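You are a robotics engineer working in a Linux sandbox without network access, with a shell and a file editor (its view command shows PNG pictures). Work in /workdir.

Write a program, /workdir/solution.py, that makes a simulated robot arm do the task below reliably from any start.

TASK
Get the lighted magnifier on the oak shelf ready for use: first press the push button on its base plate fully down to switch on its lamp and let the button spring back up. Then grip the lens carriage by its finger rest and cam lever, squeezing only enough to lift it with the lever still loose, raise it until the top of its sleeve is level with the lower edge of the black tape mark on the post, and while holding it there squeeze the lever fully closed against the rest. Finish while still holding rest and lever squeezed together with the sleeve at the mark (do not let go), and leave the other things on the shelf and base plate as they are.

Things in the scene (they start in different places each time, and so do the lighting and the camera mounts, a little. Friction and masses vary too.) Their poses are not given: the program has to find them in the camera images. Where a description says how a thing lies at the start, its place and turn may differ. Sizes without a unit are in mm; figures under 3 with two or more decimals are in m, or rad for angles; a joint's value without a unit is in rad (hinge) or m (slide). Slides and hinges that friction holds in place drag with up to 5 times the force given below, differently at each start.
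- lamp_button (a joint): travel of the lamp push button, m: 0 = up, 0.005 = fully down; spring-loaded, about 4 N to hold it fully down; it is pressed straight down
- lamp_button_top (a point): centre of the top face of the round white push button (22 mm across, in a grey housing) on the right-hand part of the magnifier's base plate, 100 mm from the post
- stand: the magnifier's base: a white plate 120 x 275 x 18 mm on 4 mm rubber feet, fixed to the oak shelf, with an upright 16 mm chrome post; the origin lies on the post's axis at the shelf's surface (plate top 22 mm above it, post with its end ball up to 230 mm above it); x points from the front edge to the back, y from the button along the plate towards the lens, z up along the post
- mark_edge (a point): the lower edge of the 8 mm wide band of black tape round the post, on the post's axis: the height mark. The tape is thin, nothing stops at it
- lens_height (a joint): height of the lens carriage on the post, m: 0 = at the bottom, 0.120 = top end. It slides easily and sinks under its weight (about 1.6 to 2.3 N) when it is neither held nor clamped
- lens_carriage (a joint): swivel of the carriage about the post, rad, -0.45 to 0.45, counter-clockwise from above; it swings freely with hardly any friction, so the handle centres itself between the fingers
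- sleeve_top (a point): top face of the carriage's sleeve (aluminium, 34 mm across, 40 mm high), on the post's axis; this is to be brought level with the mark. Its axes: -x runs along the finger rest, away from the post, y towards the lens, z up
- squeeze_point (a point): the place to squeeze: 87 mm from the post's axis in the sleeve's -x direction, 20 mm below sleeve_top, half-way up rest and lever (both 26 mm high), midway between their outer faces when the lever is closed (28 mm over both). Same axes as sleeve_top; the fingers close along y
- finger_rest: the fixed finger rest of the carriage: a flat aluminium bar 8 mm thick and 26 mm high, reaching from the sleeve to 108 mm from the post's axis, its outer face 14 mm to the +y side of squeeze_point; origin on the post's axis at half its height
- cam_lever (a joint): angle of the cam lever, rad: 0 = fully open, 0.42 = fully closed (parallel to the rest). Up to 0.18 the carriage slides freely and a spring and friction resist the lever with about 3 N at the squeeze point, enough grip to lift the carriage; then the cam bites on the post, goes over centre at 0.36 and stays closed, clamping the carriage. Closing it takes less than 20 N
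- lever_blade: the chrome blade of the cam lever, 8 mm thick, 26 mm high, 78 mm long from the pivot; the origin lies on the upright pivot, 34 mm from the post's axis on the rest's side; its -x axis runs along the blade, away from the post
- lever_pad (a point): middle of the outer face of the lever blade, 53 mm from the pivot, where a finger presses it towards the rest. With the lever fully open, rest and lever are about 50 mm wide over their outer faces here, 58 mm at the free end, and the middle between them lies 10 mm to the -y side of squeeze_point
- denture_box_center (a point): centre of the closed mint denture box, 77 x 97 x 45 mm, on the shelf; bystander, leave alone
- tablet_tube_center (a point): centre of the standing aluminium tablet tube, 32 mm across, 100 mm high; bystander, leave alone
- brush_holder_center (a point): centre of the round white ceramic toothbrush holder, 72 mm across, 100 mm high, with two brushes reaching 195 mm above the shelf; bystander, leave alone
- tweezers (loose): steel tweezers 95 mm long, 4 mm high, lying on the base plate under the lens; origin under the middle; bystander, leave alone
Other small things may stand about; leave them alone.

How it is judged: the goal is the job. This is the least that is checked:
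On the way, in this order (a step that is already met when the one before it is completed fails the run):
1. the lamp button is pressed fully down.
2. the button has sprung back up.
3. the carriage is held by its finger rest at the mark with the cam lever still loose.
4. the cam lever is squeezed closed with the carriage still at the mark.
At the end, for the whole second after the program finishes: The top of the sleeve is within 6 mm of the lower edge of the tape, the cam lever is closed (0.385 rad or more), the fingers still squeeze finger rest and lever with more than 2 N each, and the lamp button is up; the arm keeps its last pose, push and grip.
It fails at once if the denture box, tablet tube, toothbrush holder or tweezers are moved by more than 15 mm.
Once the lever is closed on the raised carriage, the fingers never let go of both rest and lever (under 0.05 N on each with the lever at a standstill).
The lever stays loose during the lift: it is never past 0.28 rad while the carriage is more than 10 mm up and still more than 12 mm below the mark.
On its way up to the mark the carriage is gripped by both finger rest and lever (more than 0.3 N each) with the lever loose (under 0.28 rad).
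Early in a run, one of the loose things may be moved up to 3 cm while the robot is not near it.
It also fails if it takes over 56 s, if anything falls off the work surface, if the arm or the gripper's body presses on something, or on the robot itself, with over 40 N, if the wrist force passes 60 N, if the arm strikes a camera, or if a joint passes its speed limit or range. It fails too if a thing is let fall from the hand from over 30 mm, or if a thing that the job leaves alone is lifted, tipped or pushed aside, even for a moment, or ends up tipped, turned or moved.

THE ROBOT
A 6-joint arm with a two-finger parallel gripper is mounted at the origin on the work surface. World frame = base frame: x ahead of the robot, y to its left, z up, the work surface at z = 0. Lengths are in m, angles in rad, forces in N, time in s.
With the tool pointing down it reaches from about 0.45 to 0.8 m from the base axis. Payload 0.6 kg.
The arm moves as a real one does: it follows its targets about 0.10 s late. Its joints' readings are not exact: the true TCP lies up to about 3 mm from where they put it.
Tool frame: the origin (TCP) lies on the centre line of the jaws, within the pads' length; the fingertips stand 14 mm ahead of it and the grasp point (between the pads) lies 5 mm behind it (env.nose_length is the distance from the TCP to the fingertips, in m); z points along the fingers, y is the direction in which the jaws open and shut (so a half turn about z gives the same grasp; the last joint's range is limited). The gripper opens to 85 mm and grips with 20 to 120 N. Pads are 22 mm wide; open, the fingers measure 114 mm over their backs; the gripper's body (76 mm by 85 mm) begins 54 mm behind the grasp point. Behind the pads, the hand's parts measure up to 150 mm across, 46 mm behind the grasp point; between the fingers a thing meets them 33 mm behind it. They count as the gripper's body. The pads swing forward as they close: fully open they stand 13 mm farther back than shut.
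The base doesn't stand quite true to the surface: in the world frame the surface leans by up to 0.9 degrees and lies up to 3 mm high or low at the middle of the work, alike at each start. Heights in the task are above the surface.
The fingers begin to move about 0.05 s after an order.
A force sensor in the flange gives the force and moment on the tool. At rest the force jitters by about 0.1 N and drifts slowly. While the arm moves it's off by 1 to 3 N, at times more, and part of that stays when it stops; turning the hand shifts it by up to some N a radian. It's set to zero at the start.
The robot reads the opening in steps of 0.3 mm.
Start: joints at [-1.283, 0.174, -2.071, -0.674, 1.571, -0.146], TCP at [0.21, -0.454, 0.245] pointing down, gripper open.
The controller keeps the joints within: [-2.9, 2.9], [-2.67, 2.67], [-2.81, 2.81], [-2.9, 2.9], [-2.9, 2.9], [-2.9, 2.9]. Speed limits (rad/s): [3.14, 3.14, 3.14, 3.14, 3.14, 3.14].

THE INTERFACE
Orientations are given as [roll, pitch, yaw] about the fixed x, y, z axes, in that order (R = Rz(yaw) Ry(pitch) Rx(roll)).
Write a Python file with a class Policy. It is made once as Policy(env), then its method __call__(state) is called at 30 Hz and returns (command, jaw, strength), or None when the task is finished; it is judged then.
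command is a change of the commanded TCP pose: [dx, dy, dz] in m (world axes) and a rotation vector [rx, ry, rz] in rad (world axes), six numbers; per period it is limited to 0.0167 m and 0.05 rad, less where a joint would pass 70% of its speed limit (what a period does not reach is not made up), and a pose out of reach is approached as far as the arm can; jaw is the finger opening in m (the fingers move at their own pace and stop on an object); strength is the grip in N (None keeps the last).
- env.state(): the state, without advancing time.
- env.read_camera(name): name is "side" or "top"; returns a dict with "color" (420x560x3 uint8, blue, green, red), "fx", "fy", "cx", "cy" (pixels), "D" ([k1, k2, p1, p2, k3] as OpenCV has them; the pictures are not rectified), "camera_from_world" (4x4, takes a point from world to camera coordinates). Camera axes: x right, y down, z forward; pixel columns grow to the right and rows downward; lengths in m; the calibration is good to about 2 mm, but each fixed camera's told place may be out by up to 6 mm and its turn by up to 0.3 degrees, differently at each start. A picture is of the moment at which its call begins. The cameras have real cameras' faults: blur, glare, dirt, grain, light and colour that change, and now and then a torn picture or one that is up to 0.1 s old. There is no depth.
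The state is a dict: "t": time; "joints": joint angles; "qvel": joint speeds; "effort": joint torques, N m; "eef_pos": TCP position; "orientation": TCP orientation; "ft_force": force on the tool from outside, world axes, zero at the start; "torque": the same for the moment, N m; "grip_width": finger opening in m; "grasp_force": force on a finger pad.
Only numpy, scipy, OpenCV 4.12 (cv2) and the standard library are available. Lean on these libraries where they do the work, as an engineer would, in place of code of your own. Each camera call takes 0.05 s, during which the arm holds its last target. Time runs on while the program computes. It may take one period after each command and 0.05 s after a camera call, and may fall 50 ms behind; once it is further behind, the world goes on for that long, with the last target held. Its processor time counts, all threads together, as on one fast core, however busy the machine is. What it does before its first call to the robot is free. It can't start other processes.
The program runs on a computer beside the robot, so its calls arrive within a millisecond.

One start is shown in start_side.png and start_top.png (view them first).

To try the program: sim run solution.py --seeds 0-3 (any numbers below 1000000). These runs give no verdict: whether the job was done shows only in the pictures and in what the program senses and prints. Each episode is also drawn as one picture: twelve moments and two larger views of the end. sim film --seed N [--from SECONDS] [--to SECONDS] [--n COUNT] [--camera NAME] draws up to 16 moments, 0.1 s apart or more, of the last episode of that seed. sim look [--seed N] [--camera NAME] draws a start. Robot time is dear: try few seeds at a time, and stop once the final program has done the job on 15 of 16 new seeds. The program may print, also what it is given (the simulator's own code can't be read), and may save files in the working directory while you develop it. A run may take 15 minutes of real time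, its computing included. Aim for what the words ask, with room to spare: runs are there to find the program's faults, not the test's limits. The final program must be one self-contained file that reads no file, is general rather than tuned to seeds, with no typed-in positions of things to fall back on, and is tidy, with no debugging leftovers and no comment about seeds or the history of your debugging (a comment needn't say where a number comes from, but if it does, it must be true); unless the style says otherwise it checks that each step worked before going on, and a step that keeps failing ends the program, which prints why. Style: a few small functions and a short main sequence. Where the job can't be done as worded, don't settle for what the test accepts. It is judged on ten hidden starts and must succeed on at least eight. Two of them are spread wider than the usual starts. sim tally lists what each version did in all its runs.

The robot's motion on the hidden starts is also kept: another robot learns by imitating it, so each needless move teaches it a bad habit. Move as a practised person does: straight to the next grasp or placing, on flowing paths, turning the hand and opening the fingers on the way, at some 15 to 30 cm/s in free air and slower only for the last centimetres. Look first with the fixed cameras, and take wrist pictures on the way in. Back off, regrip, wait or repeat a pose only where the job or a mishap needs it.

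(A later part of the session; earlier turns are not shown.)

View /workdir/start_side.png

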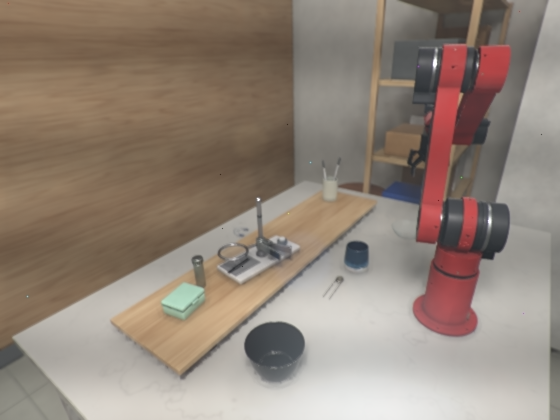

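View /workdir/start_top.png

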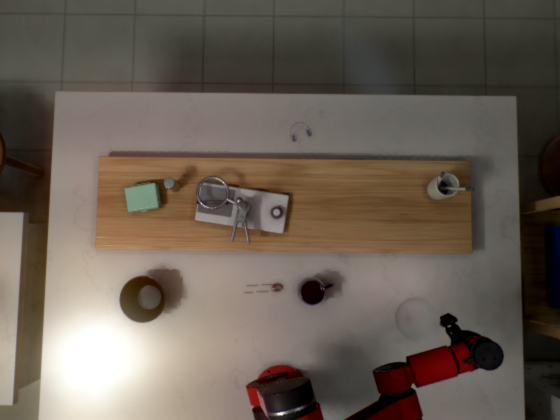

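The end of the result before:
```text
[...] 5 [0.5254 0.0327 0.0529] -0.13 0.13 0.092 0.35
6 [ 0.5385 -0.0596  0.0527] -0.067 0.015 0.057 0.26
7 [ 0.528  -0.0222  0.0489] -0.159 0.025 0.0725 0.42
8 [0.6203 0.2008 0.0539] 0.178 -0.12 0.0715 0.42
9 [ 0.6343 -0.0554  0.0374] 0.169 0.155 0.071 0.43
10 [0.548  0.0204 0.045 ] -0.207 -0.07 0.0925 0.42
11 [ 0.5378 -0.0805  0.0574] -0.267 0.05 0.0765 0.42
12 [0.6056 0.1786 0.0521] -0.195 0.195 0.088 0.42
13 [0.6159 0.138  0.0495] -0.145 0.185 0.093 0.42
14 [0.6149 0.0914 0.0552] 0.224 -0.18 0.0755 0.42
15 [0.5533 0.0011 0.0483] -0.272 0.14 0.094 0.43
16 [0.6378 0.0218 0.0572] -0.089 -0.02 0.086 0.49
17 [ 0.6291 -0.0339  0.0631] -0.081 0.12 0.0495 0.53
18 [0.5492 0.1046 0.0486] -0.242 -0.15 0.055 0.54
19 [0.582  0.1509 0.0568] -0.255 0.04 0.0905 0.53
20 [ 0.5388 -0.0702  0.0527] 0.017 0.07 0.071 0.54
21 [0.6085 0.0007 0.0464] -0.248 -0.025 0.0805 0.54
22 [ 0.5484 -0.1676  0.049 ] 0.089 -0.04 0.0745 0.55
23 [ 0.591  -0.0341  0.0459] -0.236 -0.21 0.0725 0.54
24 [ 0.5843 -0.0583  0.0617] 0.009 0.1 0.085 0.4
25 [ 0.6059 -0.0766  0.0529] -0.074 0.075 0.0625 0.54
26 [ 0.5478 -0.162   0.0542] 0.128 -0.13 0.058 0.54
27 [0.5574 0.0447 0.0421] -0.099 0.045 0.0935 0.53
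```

```bash
cd /workdir; cat > dev/probe_tail.py <<'E'

import pickle
class Policy(Policy):
    def __call__(s,st):
        r=super().__call__(st)
        s.log=getattr(s,'log',[]);s.log.append((st,s.arm.pos.copy(),s.arm.jaw,getattr(s,'tag','')))
        if r is None:pickle.dump(s.log,open('/workdir/data/probe.pkl','wb'))
        return r
    def touch(s,tag,force,v=0.012,maxd=0.05):
        a=s.arm;s.tag='hold'
        yield from a.hold(.3,.1)
        f0=a.state['ft_force'].copy();z0=a.pos[2];s.tag=tag
        while (a.state['ft_force']-f0)[2]<force and z0-a.pos[2]<maxd:
            yield a.step(a.pos-UP*v*DT)
        yield from a.hold(.2)
        print(tag,a.state['eef_pos'].round(4),(a.state['ft_force']-f0).round(1),a.state['t'])
        s.tag='up'
        yield from a.travel([np.r_[a.pos[:2],z0]],.1,trim=0)
    def run(s,env):
        a=s.arm
        o,yaw,sw,lift=survey(env);print(o,yaw,sw,lift,env.state()['t'])
        P=lambda x,y,z,t=yaw:place([x,y,z+.014],o,t)
        yield from a.travel([P(0,-.1,.15),P(0,-.1,.06)],.3,yaw-np.pi/2,0.0)
        yield from s.touch('button',14)
        for x in(-.04,-.024,-.019,.019,.024):
            yield from a.travel([P(x,-.1,.05)],.1)
            yield from s.touch(f'x{x}',8,.015)
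        yield from a.travel([P(0,-.1,.12)],.2)
        yield from a.travel([P(-.14,-.14,.12),P(-.14,0,.12,sw),P(-.095,.01,.095,sw)],.2)
        yield from s.touch('rest',6)
        yield from a.travel([P(-.095,.01,.27,sw)],.2)
        yield from a.travel([P(0,0,.245)],.2)
        yield from s.touch('ball',5,maxd=.03)
E
cat solution.py dev/probe_tail.py > dev/probe.py; sim run dev/probe.py --seeds 3 --film; ls pics
```

```text
seed 3: ran (32.0 s)
  peaks (forces smoothed over 0.04 s; joint_speed as a share of its limit): {'wrist_N': 42.5, 'joint_speed': 0.27}
  printed:
    [ 0.61374703 -0.01431234  0.05260272] 0.05192715082408286 0.07192715082408327 0.056500000000000064 0.5
    button [ 0.6202 -0.1145  0.1034] [-17.2   4.3  22.1] 6.0333
    x-0.04 [ 0.5796 -0.1166  0.0875] [-13.4   3.8  17. ] 9.6667
    x-0.024 [ 0.5957 -0.1154  0.0994] [-12.3   3.   15.7] 12.3333
    x-0.019 [ 0.6006 -0.1152  0.0995] [-16.9   4.1  19.7] 14.9333
    x0.019 [ 0.6387 -0.1133  0.0998] [-9.2  2.5 12. ] 17.6667
    x0.024 [ 0.6437 -0.113   0.0932] [-12.5   3.5  16.9] 20.7
    rest [ 0.5184 -0.0109  0.1406] [-6.5  0.4  8.1] 25.6333
    ball [ 0.6145 -0.014   0.2948] [-7.5  0.3  9.5] 30.3
seed 3 drawn, picture: /workdir/pics/film_29_3.png
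1 run
film_29_3.png
look_1.png
```

View /workdir/pics/film_29_3.png

```bash
cd /workdir; python3 -c "
import pickle,numpy as np
np.set_printoptions(suppress=True,linewidth=200)
L=pickle.load(open('data/probe.pkl','rb'))
last=None
for i,(s,p,j,t) in enumerate(L):
    nxt=[x[3] for x in L[i:i+22]]
    if s['t']<6.6 and i%2==0 or s['t']>6.6 and t not in('hold','up','') and 'up' in nxt and i%2==0:
        print(t,round(s['t'],2),(p*1e3).round(1),((s['eef_pos']-p)*1e3).round(1),s['ft_force'].round(1),s['torque'].round(2),s['orientation'].round(3),round(s['grip_width'],4),round(s['grasp_force'],1))
"
```

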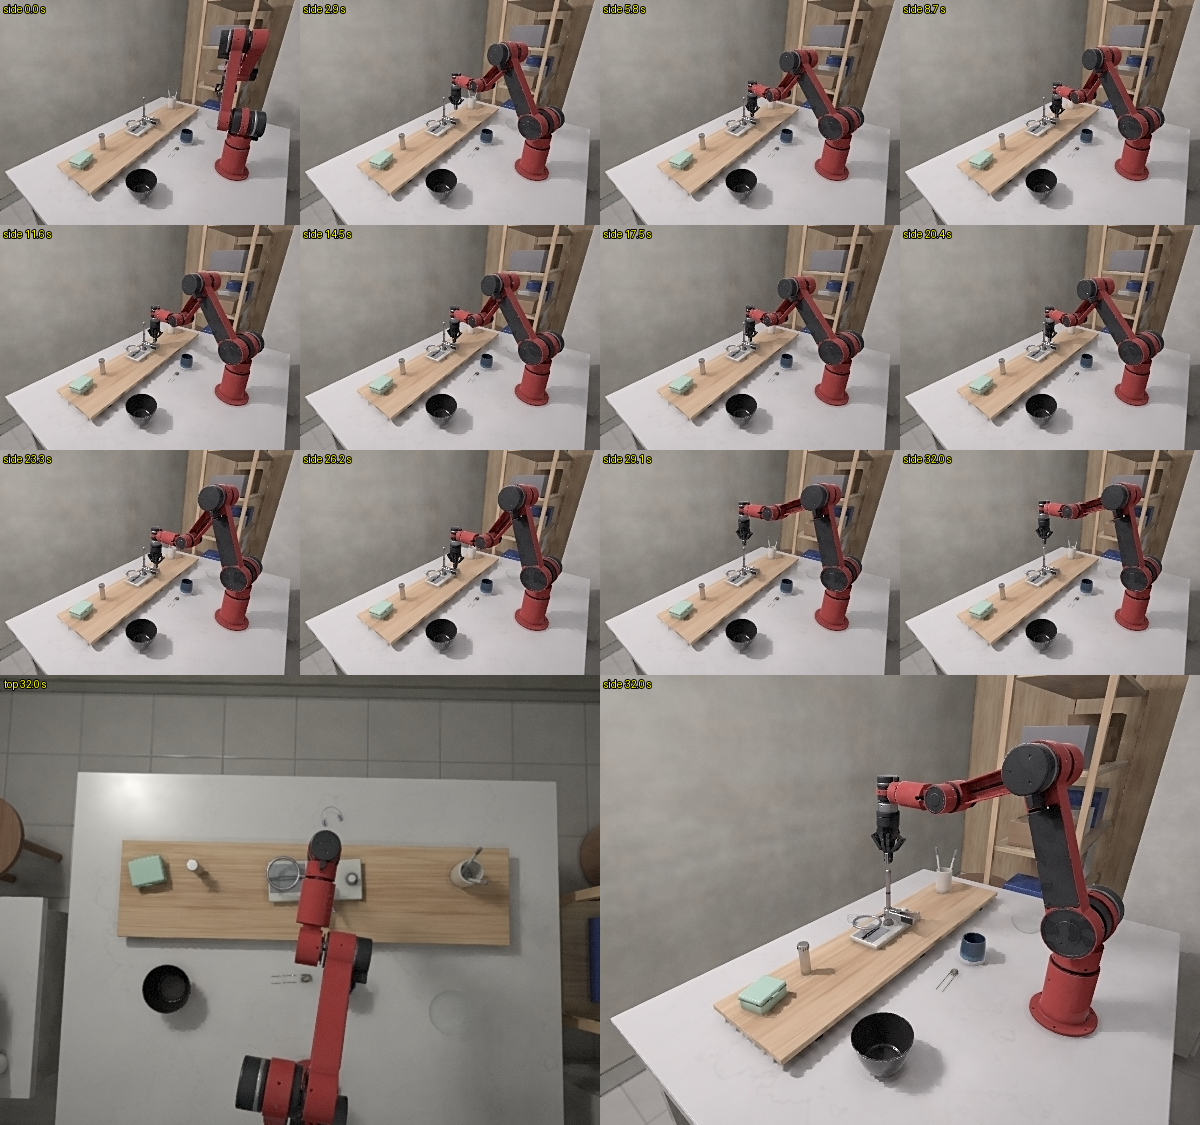

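```text
 0.0 [ 208.6 -449.1  240.2] [-0.2 -0.1  0. ] [0. 0. 0.] [-0.01  0.    0.  ] [-3.139  0.014 -1.138] 0.0855 0.0
 0.57 [ 210.  -447.9  240.1] [-1.6 -1.3  0.1] [-0.2 -0.1  0.1] [-0.01 -0.   -0.01] [-3.139  0.014 -1.138] 0.0853 0.0
 0.63 [ 212.8 -445.6  240. ] [-4.2 -3.5  0.4] [-0.9 -0.4  0.2] [-0.01  0.04 -0.  ] [-3.14   0.014 -1.139] 0.085 0.0
 0.7 [ 216.9 -442.3  239.7] [-6.5 -6.5  1.5] [-0.2 -0.6 -0.5] [-0.    0.03 -0.  ] [-3.14   0.011 -1.142] 0.085 0.0
 0.77 [ 222.2 -437.9  239.4] [ -8.4 -10.    3.5] [-1.  -0.8 -1.5] [-0.02  0.03 -0.  ] [-3.141  0.006 -1.146] 0.085 0.0
 0.83 [ 228.7 -432.6  239. ] [-10.3 -12.6   4.5] [-0.6  0.6 -1.3] [-0.04  0.02 -0.  ] [-3.141  0.003 -1.151] 0.085 0.0
 0.9 [ 236.3 -426.4  238.5] [-12.5 -13.9   4.3] [-0.2  0.5 -1.5] [-0.01  0.02 -0.  ] [-3.141  0.004 -1.158] 0.085 0.0
 0.97 [ 244.9 -419.4  237.9] [-14.7 -15.    3.7] [-0.9 -0.1 -1.2] [-0.    0.02  0.  ] [-3.141  0.006 -1.166] 0.085 0.0
 1.03 [ 254.4 -411.6  237.3] [-16.9 -16.    3.2] [-0.8 -0.1 -2.3] [-0.02  0.03 -0.  ] [-3.141  0.008 -1.176] 0.085 0.0
 1.1 [ 264.8 -403.1  236.5] [-19.  -17.1   2.9] [ 0.1 -0.3 -0.9] [-0.01  0.02 -0.01] [-3.141  0.009 -1.187] 0.0847 0.0
 1.17 [ 276.1 -394.   235.7] [-20.8 -18.2   2.7] [-0.3  0.5 -1.4] [-0.01  0.02 -0.01] [-3.141  0.009 -1.199] 0.0806 0.0
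 1.23 [ 288.  -384.2  234.7] [-22.5 -19.2   2.6] [-0.9  0.1  0. ] [-0.01  0.02  0.  ] [-3.141  0.009 -1.212] 0.0756 0.0
 1.3 [ 300.6 -373.9  233.6] [-24.  -20.2   2.6] [-0.5 -1.1 -0.9] [-0.01  0.01 -0.  ] [-3.141  0.009 -1.226] 0.0707 0.0
 1.37 [ 313.8 -363.2  232.4] [-25.4 -21.2   2.7] [-1.1 -1.5  1.6] [-0.01  0.01  0.  ] [-3.141  0.009 -1.241] 0.0655 0.0
 1.43 [ 327.6 -352.   231.1] [-26.6 -22.    3.2] [ 0.4 -0.2  0.5] [-0.01  0.03 -0.01] [-3.141  0.008 -1.257] 0.0605 0.0
 1.5 [ 341.8 -340.4  229.7] [-27.5 -23.    4. ] [-1.6 -1.  -1.8] [-0.02  0.01  0.  ] [-3.141  0.006 -1.273] 0.0553 0.0
 1.57 [ 356.3 -328.5  228.1] [-28.4 -23.6   4.1] [-0.9 -2.1  0.1] [-0.01  0.02 -0.  ] [-3.141  0.006 -1.289] 0.0503 0.0
 1.63 [ 371.2 -316.4  226.4] [-29.4 -23.9   3.9] [-1.1 -1.6  0.1] [-0.01  0.01 -0.01] [-3.141  0.007 -1.306] 0.0454 0.0
 1.7 [ 386.3 -304.   224.5] [-30.3 -23.8   3.3] [ 0.3 -0.5  1. ] [-0.    0.02  0.  ] [ 3.141  0.008 -1.323] 0.0402 0.0
 1.77 [ 401.6 -291.6  222.4] [-30.8 -24.2   3.5] [ 0.2 -1.4  0.7] [-0.01  0.01 -0.  ] [ 3.141  0.008 -1.34 ] 0.0352 0.0
 1.83 [ 416.9 -279.   220.2] [-31.  -24.7   4. ] [-0.4 -2.9 -0.2] [-0.   -0.   -0.01] [ 3.141  0.007 -1.357] 0.03 0.0
 1.9 [ 432.3 -266.5  217.8] [-31.  -24.9   4.3] [-0.2 -2.  -2.4] [ 0.  0. -0.] [ 3.141  0.006 -1.373] 0.025 0.0
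 1.97 [ 447.6 -254.   215.2] [-31.  -24.9   4.7] [ 0.8 -1.8 -0.8] [ 0.01 -0.    0.01] [ 3.141  0.005 -1.39 ] 0.0201 0.0
 2.03 [ 462.8 -241.6  212.4] [-30.7 -24.8   5.1] [-1.9 -0.2 -0.1] [ 0. -0. -0.] [ 3.141  0.005 -1.406] 0.0149 0.0
 2.1 [ 477.8 -229.4  209.3] [-30.4 -24.6   5.5] [-2.1 -1.2 -0.2] [ 0.    0.01 -0.01] [ 3.141  0.004 -1.421] 0.0099 0.0
 2.17 [ 492.5 -217.4  206. ] [-29.9 -24.2   6. ] [-1.3 -0.2 -0.8] [ 0.    0.01 -0.01] [ 3.141  0.004 -1.435] 0.0047 0.0
 2.23 [ 506.9 -205.6  202.5] [-29.3 -23.7   6.4] [ 0.1 -1.2  0.4] [ 0.01  0.02 -0.01] [ 3.141  0.003 -1.449] 0.0006 0.0
 2.3 [ 520.8 -194.3  198.7] [-28.6 -23.1   6.9] [ 1.6 -1.2 -0.8] [ 0.02  0.   -0.  ] [ 3.141  0.003 -1.462] 0.0 0.0
 2.37 [ 534.2 -183.3  194.7] [-27.7 -22.4   7.4] [ 1.1  0.3 -0.4] [ 0.01 -0.01 -0.  ] [ 3.141  0.002 -1.474] 0.0 0.0
 2.43 [ 547.  -172.9  190.3] [-26.6 -21.5   7.9] [ 0.2 -1.4  1.3] [ 0.02 -0.    0.01] [ 3.141  0.002 -1.485] 0.0 0.0
 2.5 [ 559.1 -163.   185.6] [-25.3 -20.5   8.5] [-0.2 -1.7 -0.6] [ 0.02 -0.01 -0.01] [ 3.141  0.001 -1.494] 0.0 0.0
 2.57 [ 570.4 -153.8  180.6] [-23.9 -19.3   9.1] [-1.3 -0.9 -0.8] [ 0.02  0.   -0.01] [ 3.14   0.001 -1.502] 0.0 0.0
 2.63 [ 580.9 -145.2  175.3] [-22.3 -18.    9.7] [ 1.8 -0.6 -2. ] [ 0.01 -0.01 -0.01] [ 3.14   0.    -1.509] 0.0 0.0
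 2.7 [ 590.3 -137.5  169.5] [-20.4 -16.4  10.4] [ 0.7 -0.2 -2.5] [ 0.02 -0.01 -0.  ] [ 3.14   0.    -1.513] 0.0 0.0
 2.77 [ 598.6 -130.8  163.4] [-18.3 -14.7  11.2] [ 0.4 -1.3 -0.9] [ 0.02 -0.02  0.01] [ 3.141  0.    -1.516] 0.0 0.0
 2.83 [ 605.6 -125.1  156.9] [-15.9 -12.7  11.9] [ 0.4 -0.2  0.4] [ 0.02 -0.01  0.  ] [ 3.141  0.    -1.518] 0.0 0.0
 2.9 [ 611.1 -120.6  150.2] [-13.2 -10.5  12.5] [-0.3 -0.4 -1.8] [ 0.03 -0.02  0.  ] [ 3.141 -0.    -1.518] 0.0 0.0
 2.97 [ 615.  -117.4  143.5] [-10.2  -8.   12.7] [ 1.1 -1.1 -1.8] [ 0.03 -0.02  0.01] [ 3.141 -0.    -1.518] 0.0 0.0
 3.03 [ 617.4 -115.4  137.4] [-7.1 -5.4 12.2] [ 0.1 -0.8 -1.2] [ 0.04 -0.03  0.01] [ 3.141  0.    -1.518] 0.0 0.0
 3.1 [ 618.5 -114.5  132.3] [-4.5 -3.2 10.7] [-1.2 -1.1 -0.9] [ 0.03 -0.03  0.  ] [ 3.14   0.    -1.519] 0.0 0.0
 3.17 [ 618.9 -114.2  128.7] [-2.3 -1.8  8.4] [ 0.2 -0.3 -1. ] [ 0.02 -0.02  0.  ] [ 3.141 -0.    -1.519] 0.0 0.0
 3.23 [ 618.9 -114.2  126.8] [-0.9 -1.3  5.9] [-0.  -1.5 -1.1] [ 0.   -0.    0.01] [-3.142 -0.001 -1.52 ] 0.0 0.0
hold 3.3 [ 618.9 -114.2  126.6] [-0.1 -1.4  3.2] [ 0.2 -1.  -1.1] [ 0.01  0.   -0.01] [-3.141 -0.001 -1.52 ] 0.0 0.0
hold 3.37 [ 618.9 -114.2  126.6] [ 0.2 -1.4  1.9] [-0.5 -1.  -1.4] [ 0.02  0.01 -0.  ] [-3.14  -0.001 -1.521] 0.0 0.0
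hold 3.43 [ 618.9 -114.2  126.6] [ 0.7 -1.4  2. ] [-0.8 -0.9 -0.6] [-0.    0.01  0.01] [-3.138 -0.002 -1.521] 0.0 0.0
hold 3.5 [ 618.9 -114.2  126.6] [ 1.2 -1.3  2.4] [-0.  -1.  -0.6] [ 0.01 -0.    0.01] [-3.137 -0.002 -1.52 ] 0.0 0.0
hold 3.57 [ 618.9 -114.2  126.6] [ 1.2 -1.   2.2] [-0.3 -0.7 -0.2] [0.02 0.02 0.01] [-3.137 -0.002 -1.52 ] 0.0 0.0
button 3.63 [ 618.9 -114.2  125.8] [ 1.1 -0.8  2.5] [ 0.1 -0.9 -1.4] [0.02 0.01 0.  ] [-3.138 -0.002 -1.519] 0.0 0.0
button 3.7 [ 618.9 -114.2  125. ] [ 1.1 -0.6  2.9] [-0.6 -0.9 -1. ] [0.   0.01 0.  ] [-3.138 -0.002 -1.519] 0.0 0.0
button 3.77 [ 618.9 -114.2  124.2] [ 1.2 -0.6  3. ] [ 0.3 -0.4 -0.6] [0.02 0.01 0.  ] [-3.138 -0.002 -1.519] 0.0 0.0
button 3.83 [ 618.9 -114.2  123.4] [ 1.1 -0.5  2.8] [ 0.  -0.2 -0.7] [0.01 0.02 0.01] [-3.139 -0.001 -1.519] 0.0 0.0
button 3.9 [ 618.9 -114.2  122.6] [ 0.9 -0.4  2.5] [-0.  -0.5 -0.4] [ 0.01  0.02 -0.  ] [-3.139 -0.001 -1.519] 0.0 0.0
button 3.97 [ 618.9 -114.2  121.8] [ 0.8 -0.3  2.3] [ 0.   0.2 -0.5] [0.02 0.01 0.01] [-3.14  -0.001 -1.519] 0.0 0.0
button 4.03 [ 618.9 -114.2  121. ] [ 0.7 -0.3  2.3] [ 0.3 -0.6 -0.5] [ 0.01  0.02 -0.  ] [-3.14  -0.001 -1.519] 0.0 0.0
button 4.1 [ 618.9 -114.2  120.2] [ 0.7 -0.3  2.3] [-0.5 -0.4  0.1] [ 0.01  0.01 -0.02] [-3.14  -0.001 -1.519] 0.0 0.0
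button 4.17 [ 618.9 -114.2  119.4] [ 0.7 -0.3  2.2] [ 0.1 -0.4 -0.2] [0.01 0.01 0.  ] [-3.14  -0.001 -1.519] 0.0 0.0
button 4.23 [ 618.9 -114.2  118.6] [ 0.7 -0.3  2.2] [ 0.1 -0.5 -0.1] [0. 0. 0.] [-3.14  -0.001 -1.519] 0.0 0.0
button 4.3 [ 618.9 -114.2  117.8] [ 0.6 -0.2  2.2] [ 0.1 -0.4  0.1] [0.   0.01 0.  ] [-3.14  -0.001 -1.519] 0.0 0.0
button 4.37 [ 618.9 -114.2  117. ] [ 0.6 -0.2  2.2] [-0.4 -1.1 -0.1] [ 0.01  0.01 -0.01] [-3.14  -0.001 -1.519] 0.0 0.0
button 4.43 [ 618.9 -114.2  116.2] [ 0.6 -0.2  2.2] [-0.7 -1.   0.1] [0.   0.02 0.01] [-3.14  -0.001 -1.519] 0.0 0.0
button 4.5 [ 618.9 -114.2  115.4] [ 0.6 -0.2  2.2] [-0.8 -0.8  0. ] [ 0.    0.01 -0.01] [-3.14  -0.001 -1.519] 0.0 0.0
button 4.57 [ 618.9 -114.2  114.6] [ 0.6 -0.2  2.2] [-0.4 -0.4  0.1] [ 0.02  0.   -0.01] [-3.14  -0.001 -1.519] 0.0 0.0
button 4.63 [ 618.9 -114.2  113.8] [ 0.6 -0.2  2.2] [-0.5 -0.2 -0.3] [ 0.01  0.   -0.  ] [-3.14  -0.001 -1.519] 0.0 0.0
button 4.7 [ 618.9 -114.2  113. ] [ 0.6 -0.2  2.2] [-0.3 -0.1  0.3] [ 0.02  0.01 -0.  ] [-3.14  -0.001 -1.519] 0.0 0.0
button 4.77 [ 618.9 -114.2  112.2] [ 0.6 -0.2  2.2] [-0.6 -0.2 -0.5] [ 0.01  0.01 -0.01] [-3.14  -0.001 -1.519] 0.0 0.0
button 4.83 [ 618.9 -114.2  111.4] [ 0.6 -0.2  2.2] [-0.4  0.4 -0.5] [0.01 0.02 0.01] [-3.14  -0.001 -1.519] 0.0 0.0
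button 4.9 [ 618.9 -114.2  110.6] [ 0.6 -0.2  2.2] [-0.8 -0.1 -0.4] [0.02 0.01 0.01] [-3.14  -0.001 -1.519] 0.0 0.0
button 4.97 [ 618.9 -114.2  109.8] [ 0.6 -0.2  2.2] [-0.5 -0.3 -0.7] [0.02 0.02 0.01] [-3.14  -0.001 -1.519] 0.0 0.0
button 5.03 [ 618.9 -114.2  109. ] [ 0.6 -0.2  2.2] [ 0.2 -0.4 -1.2] [0.01 0.02 0.  ] [-3.14  -0.001 -1.519] 0.0 0.0
button 5.1 [ 618.9 -114.2  108.2] [ 0.6 -0.2  2.2] [ 0.5 -1.  -0.4] [ 0.02 -0.    0.01] [-3.14  -0.001 -1.519] 0.0 0.0
button 5.17 [ 618.9 -114.2  107.4] [ 0.6 -0.2  2.2] [ 0.4 -0.5 -1.3] [0.02 0.   0.  ] [-3.14  -0.001 -1.519] 0.0 0.0
button 5.23 [ 618.9 -114.2  106.6] [ 0.6 -0.2  2.2] [ 0.  -0.4 -0.3] [0.03 0.03 0.  ] [-3.14  -0.001 -1.519] 0.0 0.5
button 5.3 [ 618.9 -114.2  105.8] [ 0.7 -0.2  2.4] [-1.   0.   0.3] [0.08 0.24 0.01] [-3.139 -0.001 -1.519] -0.0 0.7
button 5.37 [ 618.9 -114.2  105. ] [ 0.7 -0.2  2.5] [-0.7  0.1  1.4] [0.1  0.26 0.01] [-3.139 -0.001 -1.519] -0.0 0.9
button 5.43 [ 618.9 -114.2  104.2] [ 0.8 -0.2  2.5] [-1.4 -0.1  1.8] [0.1  0.33 0.  ] [-3.139 -0.001 -1.519] -0.0 1.1
button 5.5 [ 618.9 -114.2  103.4] [ 0.8 -0.2  2.5] [-1.7 -0.4  1.7] [0.13 0.38 0.01] [-3.139 -0.001 -1.519] -0.0 1.3
button 5.57 [ 618.9 -114.2  102.6] [ 0.8 -0.2  2.5] [-1.5  0.2  2.6] [0.14 0.43 0.02] [-3.139 -0.001 -1.519] -0.0 1.5
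button 5.63 [ 618.9 -114.2  101.8] [ 0.8 -0.2  2.6] [-1.7 -0.3  2.8] [0.16 0.49 0.02] [-3.139 -0.001 -1.519] -0.0 1.8
button 5.7 [ 618.9 -114.2  101. ] [ 0.9 -0.3  2.7] [-5.1  1.2  8. ] [0.36 1.15 0.02] [-3.139 -0.001 -1.519] 0.0 4.3
button 5.77 [ 618.9 -114.2  100.2] [ 1.  -0.3  3.4] [-9.4  2.  13. ] [0.54 2.04 0.02] [-3.138 -0.002 -1.519] 0.0 6.6
button 5.83 [ 618.9 -114.2   99.8] [ 1.2 -0.3  3.7] [-12.8   2.4  16.9] [0.73 2.86 0.02] [-3.137 -0.002 -1.519] 0.0 8.7
button 5.9 [ 618.9 -114.2   99.8] [ 1.2 -0.3  3.6] [-17.3   3.7  20.8] [0.91 3.63 0.02] [-3.136 -0.003 -1.519] 0.0 10.7
button 5.97 [ 618.9 -114.2   99.8] [ 1.3 -0.3  3.6] [-17.7   4.   21.3] [0.93 3.81 0.02] [-3.136 -0.003 -1.519] 0.0 11.0
up 6.03 [ 618.9 -114.2  100.3] [ 1.3 -0.3  3.1] [-17.8   3.8  21.4] [0.94 3.81 0.02] [-3.136 -0.003 -1.519] 0.0 10.9
up 6.1 [ 618.9 -114.2  104. ] [ 1.3 -0.3 -0.6] [-17.9   3.5  21. ] [0.93 3.79 0.01] [-3.136 -0.003 -1.519] 0.0 10.9
up 6.17 [ 618.9 -114.2  109.9] [ 1.1 -0.3 -6.3] [-10.3   1.8  13.7] [0.5  2.23 0.02] [-3.137 -0.003 -1.519] 0.0 7.0
up 6.23 [ 618.9 -114.2  116.5] [  0.6  -0.2 -11.6] [ 2.  -1.6  1.5] [-0.1  -0.52 -0.  ] [-3.14  -0.001 -1.519] 0.0 1.5
up 6.3 [ 618.9 -114.2  122.4] [  0.1   0.1 -12.6] [ 0.6 -0.7 -0.2] [ 0.02 -0.03  0.01] [ 3.141  0.    -1.519] 0.0 0.0
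up 6.37 [ 618.9 -114.2  126.1] [ -0.8   0.4 -10.8] [-0.6  0.4 -2. ] [ 0.02  0.03 -0.  ] [ 3.139  0.001 -1.519] 0.0 0.0
up 6.43 [ 618.6 -114.2  126.5] [ 0.4  0.1 -4.4] [ 0.2 -1.2 -0.9] [-0.01  0.01 -0.  ] [-3.141 -0.    -1.519] 0.0 0.0
up 6.5 [ 616.3 -114.3  125.9] [ 4.  -0.   1.3] [ 0.1 -0.2  0.5] [ 0.01 -0.02  0.  ] [-3.137 -0.002 -1.519] 0.0 0.0
up 6.57 [ 612.1 -114.5  124.9] [7.5 0.2 3. ] [0.7 0.  0.5] [ 0.   -0.05  0.  ] [-3.137 -0.001 -1.518] 0.0 0.0
x-0.04 8.97 [ 579.  -116.3   92.1] [ 0.1 -0.2  2.1] [ 0.7 -0.6 -1.1] [0.02 0.   0.  ] [-3.141 -0.001 -1.519] 0.0 0.0
x-0.04 9.03 [ 579.  -116.3   91.1] [ 0.1 -0.2  2.1] [ 0.5  0.1 -1.1] [0.   0.   0.01] [-3.141 -0.001 -1.519] 0.0 0.0
x-0.04 9.1 [ 579.  -116.3   90.1] [ 0.1 -0.2  2.1] [ 0.6 -0.1 -0.6] [ 0.01  0.01 -0.  ] [-3.141 -0.001 -1.519] 0.0 0.0
x-0.04 9.17 [ 579.  -116.3   89.1] [ 0.1 -0.2  2.1] [ 0.1 -0.5 -0.2] [0.01 0.01 0.01] [-3.141 -0.001 -1.519] 0.0 0.0
x-0.04 9.23 [ 579.  -116.3   88.1] [ 0.1 -0.2  2.1] [-0.2 -0.6 -0.7] [-0.    0.01  0.  ] [-3.141 -0.001 -1.519] 0.0 0.0
x-0.04 9.3 [ 579.  -116.3   87.1] [ 0.1 -0.2  2.1] [-0.5 -0.5  0.1] [ 0.02  0.01 -0.01] [-3.141 -0.001 -1.519] 0.0 0.0
x-0.04 9.37 [ 579.  -116.3   86.1] [ 0.1 -0.2  2.1] [-0.8 -0.5 -0.7] [ 0.02  0.01 -0.01] [-3.141 -0.001 -1.519] 0.0 0.0
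x-0.04 9.43 [ 579.  -116.3   85.1] [ 0.2 -0.3  2.4] [-4.8  0.8  4.9] [0.32 0.9  0.01] [-3.14  -0.001 -1.519] -0.0 3.0
x-0.04 9.5 [ 579.  -116.3   85.1] [ 0.5 -0.3  2.4] [-7.6  0.8 10.1] [0.46 1.54 0.01] [-3.139 -0.002 -1.519] -0.0 4.8
x-0.04 9.57 [ 579.  -116.3   85.1] [ 0.6 -0.3  2.4] [-13.4   3.   17. ] [ 0.85  2.81 -0.01] [-3.138 -0.002 -1.519] 0.0 8.6
x-0.04 9.63 [ 579.  -116.3   85.1] [ 0.6 -0.3  2.4] [-14.8   3.9  19.1] [ 0.95  3.03 -0.01] [-3.138 -0.002 -1.519] 0.0 10.0
x-0.024 11.63 [ 595.  -115.4  104.1] [0.1 0.2 2. ] [-0.3 -0.6 -0.3] [0.01 0.01 0.01] [-3.141  0.    -1.519] 0.0 0.0
x-0.024 11.7 [ 595.  -115.4  103.1] [0.1 0.2 2. ] [-0.3 -0.9 -0.6] [-0.    0.01 -0.  ] [-3.141  0.    -1.519] 0.0 0.0
x-0.024 11.77 [ 595.  -115.4  102.1] [0.1 0.2 2. ] [-0.3 -1.2 -0.7] [ 0.01  0.01 -0.  ] [-3.141  0.    -1.519] 0.0 0.0
x-0.024 11.83 [ 595.  -115.4  101.1] [0.1 0.2 1.9] [-0.3 -1.  -1.1] [0.   0.01 0.  ] [-3.141  0.    -1.519] 0.0 0.0
x-0.024 11.9 [ 595.  -115.4  100.1] [0.1 0.2 1.9] [ 0.3 -0.7 -0.9] [0.01 0.   0.01] [-3.141  0.    -1.519] 0.0 0.0
x-0.024 11.97 [ 595.  -115.4   99.1] [0.1 0.1 2. ] [-0.2 -0.5  0.1] [0.02 0.1  0.  ] [-3.141  0.    -1.519] -0.0 0.5
x-0.024 12.03 [ 595.  -115.4   98.1] [0.2 0.1 2.2] [-1.  -0.4  0.6] [0.06 0.22 0.  ] [-3.141 -0.    -1.519] -0.0 0.8
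x-0.024 12.1 [ 595.  -115.4   97.1] [0.4 0.1 2.5] [-4.5  0.4  6.6] [0.32 0.87 0.03] [-3.14  -0.    -1.519] -0.0 3.6
x-0.024 12.17 [ 595.  -115.4   97.1] [0.6 0.1 2.3] [-9.5  1.5 11.8] [0.56 1.99 0.05] [-3.139 -0.001 -1.518] -0.0 7.2
x-0.024 12.23 [ 595.  -115.4   97.1] [0.7 0.1 2.3] [-12.9   2.3  15.6] [0.76 2.52 0.06] [-3.138 -0.001 -1.518] -0.0 9.0
x-0.024 12.3 [ 595.  -115.4   97.1] [0.7 0.1 2.3] [-12.9   2.8  15.2] [0.76 2.53 0.06] [-3.138 -0.001 -1.518] -0.0 9.0
x-0.019 14.23 [ 600.  -115.2  104.1] [ 0.1 -0.   1.8] [ 0.3 -0.4 -0.9] [0.02 0.   0.01] [ 3.141 -0.    -1.519] 0.0 0.0
x-0.019 14.3 [ 600.  -115.2  103.1] [ 0.  -0.   1.8] [ 0.3 -0.5 -0.7] [0.02 0.   0.  ] [ 3.141 -0.    -1.519] 0.0 0.0
x-0.019 14.37 [ 600.  -115.2  102.1] [ 0.  -0.   1.8] [ 0.5 -0.7 -0.5] [ 0.01 -0.01 -0.  ] [ 3.141 -0.    -1.519] 0.0 0.0
x-0.019 14.43 [ 600.  -115.2  101.1] [ 0.  -0.   1.8] [ 0.8 -0.6 -0.4] [ 0.01  0.01 -0.  ] [ 3.141 -0.    -1.519] 0.0 0.0
x-0.019 14.5 [ 600.  -115.2  100.1] [ 0.1 -0.   1.9] [-0.9 -0.1  0.2] [0.07 0.16 0.  ] [ 3.142 -0.    -1.519] -0.0 0.6
x-0.019 14.57 [ 600.  -115.2   99.1] [ 0.1 -0.   2. ] [-1.7 -0.4  0.8] [0.08 0.28 0.01] [-3.141 -0.    -1.519] -0.0 0.8
x-0.019 14.63 [ 600.  -115.2   98.1] [ 0.1 -0.   2.1] [-2.6 -0.2  1.3] [ 0.12  0.34 -0.01] [-3.141 -0.    -1.519] -0.0 1.1
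x-0.019 14.7 [ 600.  -115.2   97.1] [ 0.3 -0.   2.6] [-6.3  1.3  5.4] [0.33 1.04 0.01] [-3.141 -0.001 -1.519] -0.0 3.0
x-0.019 14.77 [ 600.  -115.2   97.1] [ 0.5 -0.1  2.5] [-12.    2.3  11.9] [0.62 2.14 0.03] [-3.139 -0.002 -1.518] -0.0 7.0
x-0.019 14.83 [ 600.  -115.2   97.1] [ 0.6 -0.1  2.4] [-17.3   3.4  19.2] [0.92 3.28 0.05] [-3.138 -0.002 -1.518] -0.0 11.1
x-0.019 14.9 [ 600.  -115.2   97.1] [ 0.6 -0.1  2.4] [-17.1   3.3  18.5] [0.91 3.27 0.05] [-3.138 -0.002 -1.518] -0.0 10.8
x0.019 16.97 [ 637.9 -113.2  104.6] [ 0.2 -0.   2.1] [-0.3 -0.1 -0.1] [0.02 0.02 0.01] [-3.141 -0.    -1.519] 0.0 0.0
x0.019 17.03 [ 637.9 -113.2  103.6] [ 0.1 -0.   2.1] [ 0.2 -0.1  0. ] [ 0.02 -0.01 -0.  ] [-3.141  0.    -1.519] 0.0 0.0
x0.019 17.1 [ 637.9 -113.2  102.6] [ 0.1 -0.   2.1] [ 0.5 -0.3 -0.2] [-0. -0.  0.] [-3.141 -0.    -1.519] 0.0 0.0
x0.019 17.17 [ 637.9 -113.2  101.6] [ 0.1 -0.   2.1] [ 0.8 -0.1 -0.8] [ 0.02 -0.01  0.01] [-3.141 -0.    -1.519] 0.0 0.0
x0.019 17.23 [ 637.9 -113.2  100.6] [ 0.1 -0.   2.1] [ 1.1 -0.5 -0.3] [ 0.01 -0.01  0.01] [-3.141  0.    -1.519] 0.0 0.0
x0.019 17.3 [ 637.9 -113.2   99.6] [ 0.2 -0.   2.2] [-0.4 -0.3  1. ] [0.07 0.2  0.  ] [-3.141 -0.    -1.519] 0.0 0.6
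x0.019 17.37 [ 637.9 -113.2   98.6] [ 0.2 -0.   2.4] [-1.4 -0.3  1.5] [ 0.08  0.29 -0.01] [-3.141 -0.    -1.519] 0.0 0.9
x0.019 17.43 [ 637.9 -113.2   97.6] [ 0.3 -0.   2.4] [-2.   0.1  1.9] [0.12 0.35 0.01] [-3.141 -0.    -1.519] 0.0 1.1
x0.019 17.5 [ 637.9 -113.2   97.6] [ 0.7 -0.1  2.2] [-5.3  0.7  6.9] [ 0.28  1.15 -0.  ] [-3.139 -0.001 -1.519] 0.0 3.6
x0.019 17.57 [ 637.9 -113.2   97.6] [ 0.8 -0.1  2.2] [-10.5   2.4  13.6] [0.58 2.31 0.01] [-3.138 -0.001 -1.519] 0.0 7.4
x0.019 17.63 [ 637.9 -113.2   97.6] [ 0.8 -0.1  2.2] [-10.1   1.7  13.1] [0.57 2.29 0.  ] [-3.138 -0.001 -1.519] 0.0 7.0
x0.024 20.03 [ 642.9 -112.9   97.1] [ 0.5 -0.1  2.3] [ 0.1 -0.1  0.5] [ 0.01 -0.04  0.01] [-3.14  -0.001 -1.519] -0.0 0.1
x0.024 20.1 [ 642.9 -112.9   96.1] [ 0.4 -0.1  2.2] [ 1.  -0.9 -0.6] [ 0.02 -0.15 -0.01] [-3.141 -0.    -1.519] -0.0 0.4
x0.024 20.17 [ 642.9 -112.9   95.1] [ 0.4 -0.1  2.3] [ 0.7 -0.6  0.2] [ 0.01 -0.11 -0.  ] [-3.14  -0.    -1.519] -0.0 0.3
x0.024 20.23 [ 642.9 -112.9   94.1] [ 0.4 -0.1  2.2] [ 0.3 -0.5  0.6] [ 0.02 -0.17 -0.  ] [-3.141 -0.    -1.519] -0.0 0.5
x0.024 20.3 [ 642.9 -112.9   93.1] [ 0.4 -0.1  2.3] [ 0.3 -0.1  0.1] [ 0.02 -0.18 -0.01] [-3.14  -0.    -1.519] -0.0 0.5
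x0.024 20.37 [ 642.9 -112.9   92.1] [ 0.4 -0.1  2.3] [ 0.5 -0.3  0.6] [ 0.03 -0.22 -0.01] [-3.14  -0.    -1.519] -0.0 0.6
x0.024 20.43 [ 642.9 -112.9   91.1] [ 0.4 -0.1  2.3] [ 0.8 -0.4  1.2] [ 0.06 -0.2  -0.  ] [-3.14  -0.    -1.519] -0.0 1.2
x0.024 20.5 [ 642.9 -112.9   90.6] [ 0.6 -0.1  2.6] [-6.9  1.9 11. ] [ 0.46  1.48 -0.03] [-3.139 -0.001 -1.519] 0.0 6.1
x0.024 20.57 [ 642.9 -112.9   90.6] [ 0.8 -0.1  2.6] [-11.5   3.   15.9] [ 0.71  2.53 -0.03] [-3.139 -0.002 -1.518] 0.0 8.4
x0.024 20.63 [ 642.9 -112.9   90.6] [ 0.8 -0.1  2.6] [-12.4   3.1  16. ] [ 0.72  2.67 -0.03] [-3.138 -0.002 -1.518] 0.0 8.5
rest 24.97 [518.3 -11.2 145.2] [0.1 0.3 1.5] [ 0.2  0.  -0.6] [ 0.01  0.   -0.  ] [-3.141 -0.    -1.519] 0.0 0.0
rest 25.03 [518.3 -11.2 144.4] [0.1 0.3 1.5] [ 0.5  0.3 -0.3] [ 0.02  0.01 -0.  ] [-3.141 -0.    -1.519] 0.0 0.0
rest 25.1 [518.3 -11.2 143.6] [0.1 0.3 1.5] [ 0.1  0.3 -0.1] [0.03 0.   0.  ] [-3.141 -0.    -1.519] 0.0 0.0
rest 25.17 [518.3 -11.2 142.8] [0.1 0.3 1.5] [ 0.2 -0.  -0.4] [ 0.01 -0.    0.  ] [-3.141 -0.    -1.519] 0.0 0.0
rest 25.23 [518.3 -11.2 142. ] [0.1 0.3 1.5] [ 0.3  0.4 -0.8] [ 0.02  0.01 -0.  ] [-3.141 -0.    -1.519] 0.0 0.0
rest 25.3 [518.3 -11.2 141.2] [0.1 0.3 1.5] [-0.6 -0.1  0.8] [0.03 0.19 0.01] [-3.141 -0.    -1.519] -0.0 0.6
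rest 25.37 [518.3 -11.2 140.4] [0.1 0.3 1.7] [-1.9 -0.3  3.3] [0.06 0.55 0.02] [-3.141 -0.    -1.518] -0.0 1.6
rest 25.43 [518.3 -11.2 140. ] [0.1 0.3 1.5] [-4.3 -0.   5.2] [0.1  0.9  0.02] [-3.141 -0.001 -1.518] -0.0 2.7
rest 25.5 [518.3 -11.2 140. ] [0.1 0.3 0.8] [-5.9 -0.3  6.3] [0.12 1.16 0.03] [-3.141 -0.001 -1.518] -0.0 3.7
rest 25.57 [518.3 -11.2 140. ] [0.1 0.3 0.6] [-6.5  0.3  7.1] [0.13 1.34 0.03] [-3.14  -0.001 -1.518] -0.0 4.1
ball 29.63 [613.7 -14.3 296. ] [0.3 0.4 3.2] [ 0.9 -0.1 -0.5] [ 0.01  0.   -0.  ] [-3.139 -0.001 -1.518] 0.0 0.0
ball 29.7 [613.7 -14.3 295.2] [0.3 0.4 3.3] [ 1.  -0.5 -0.4] [ 0.01  0.   -0.  ] [-3.138 -0.001 -1.518] 0.0 0.0
ball 29.77 [613.7 -14.3 294.4] [0.3 0.4 3.2] [ 0.7 -0.2 -0.7] [ 0. -0. -0.] [-3.139 -0.001 -1.518] 0.0 0.0
ball 29.83 [613.7 -14.3 293.6] [0.3 0.4 3.3] [ 0.2 -0.2 -0.3] [-0.    0.01  0.01] [-3.138 -0.001 -1.518] 0.0 0.0
ball 29.9 [613.7 -14.3 292.8] [0.3 0.4 3.3] [ 0.8 -0.8 -0.1] [ 0.02  0.01 -0.  ] [-3.138 -0.001 -1.518] 0.0 0.0
ball 29.97 [613.7 -14.3 292. ] [0.3 0.4 3.2] [ 0.5 -0.8  0.6] [0.01 0.   0.  ] [-3.139 -0.001 -1.518] 0.0 0.0
ball 30.03 [613.7 -14.3 291.2] [0.5 0.4 3.8] [-1.3  0.2  2.6] [0.06 0.41 0.01] [-3.137 -0.001 -1.518] 0.0 0.9
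ball 30.1 [613.7 -14.3 290.8] [0.6 0.3 4. ] [-4.  -0.2  5.5] [0.11 0.94 0.03] [-3.136 -0.001 -1.518] 0.0 2.8
ball 30.17 [613.7 -14.3 290.8] [0.7 0.4 4. ] [-6.5 -0.1  8.6] [0.14 1.45 0.03] [-3.135 -0.002 -1.518] 0.0 4.2
ball 30.23 [613.7 -14.3 290.8] [0.8 0.4 3.9] [-7.2 -0.2  8.8] [0.18 1.58 0.04] [-3.135 -0.002 -1.518] 0.0 4.3
```

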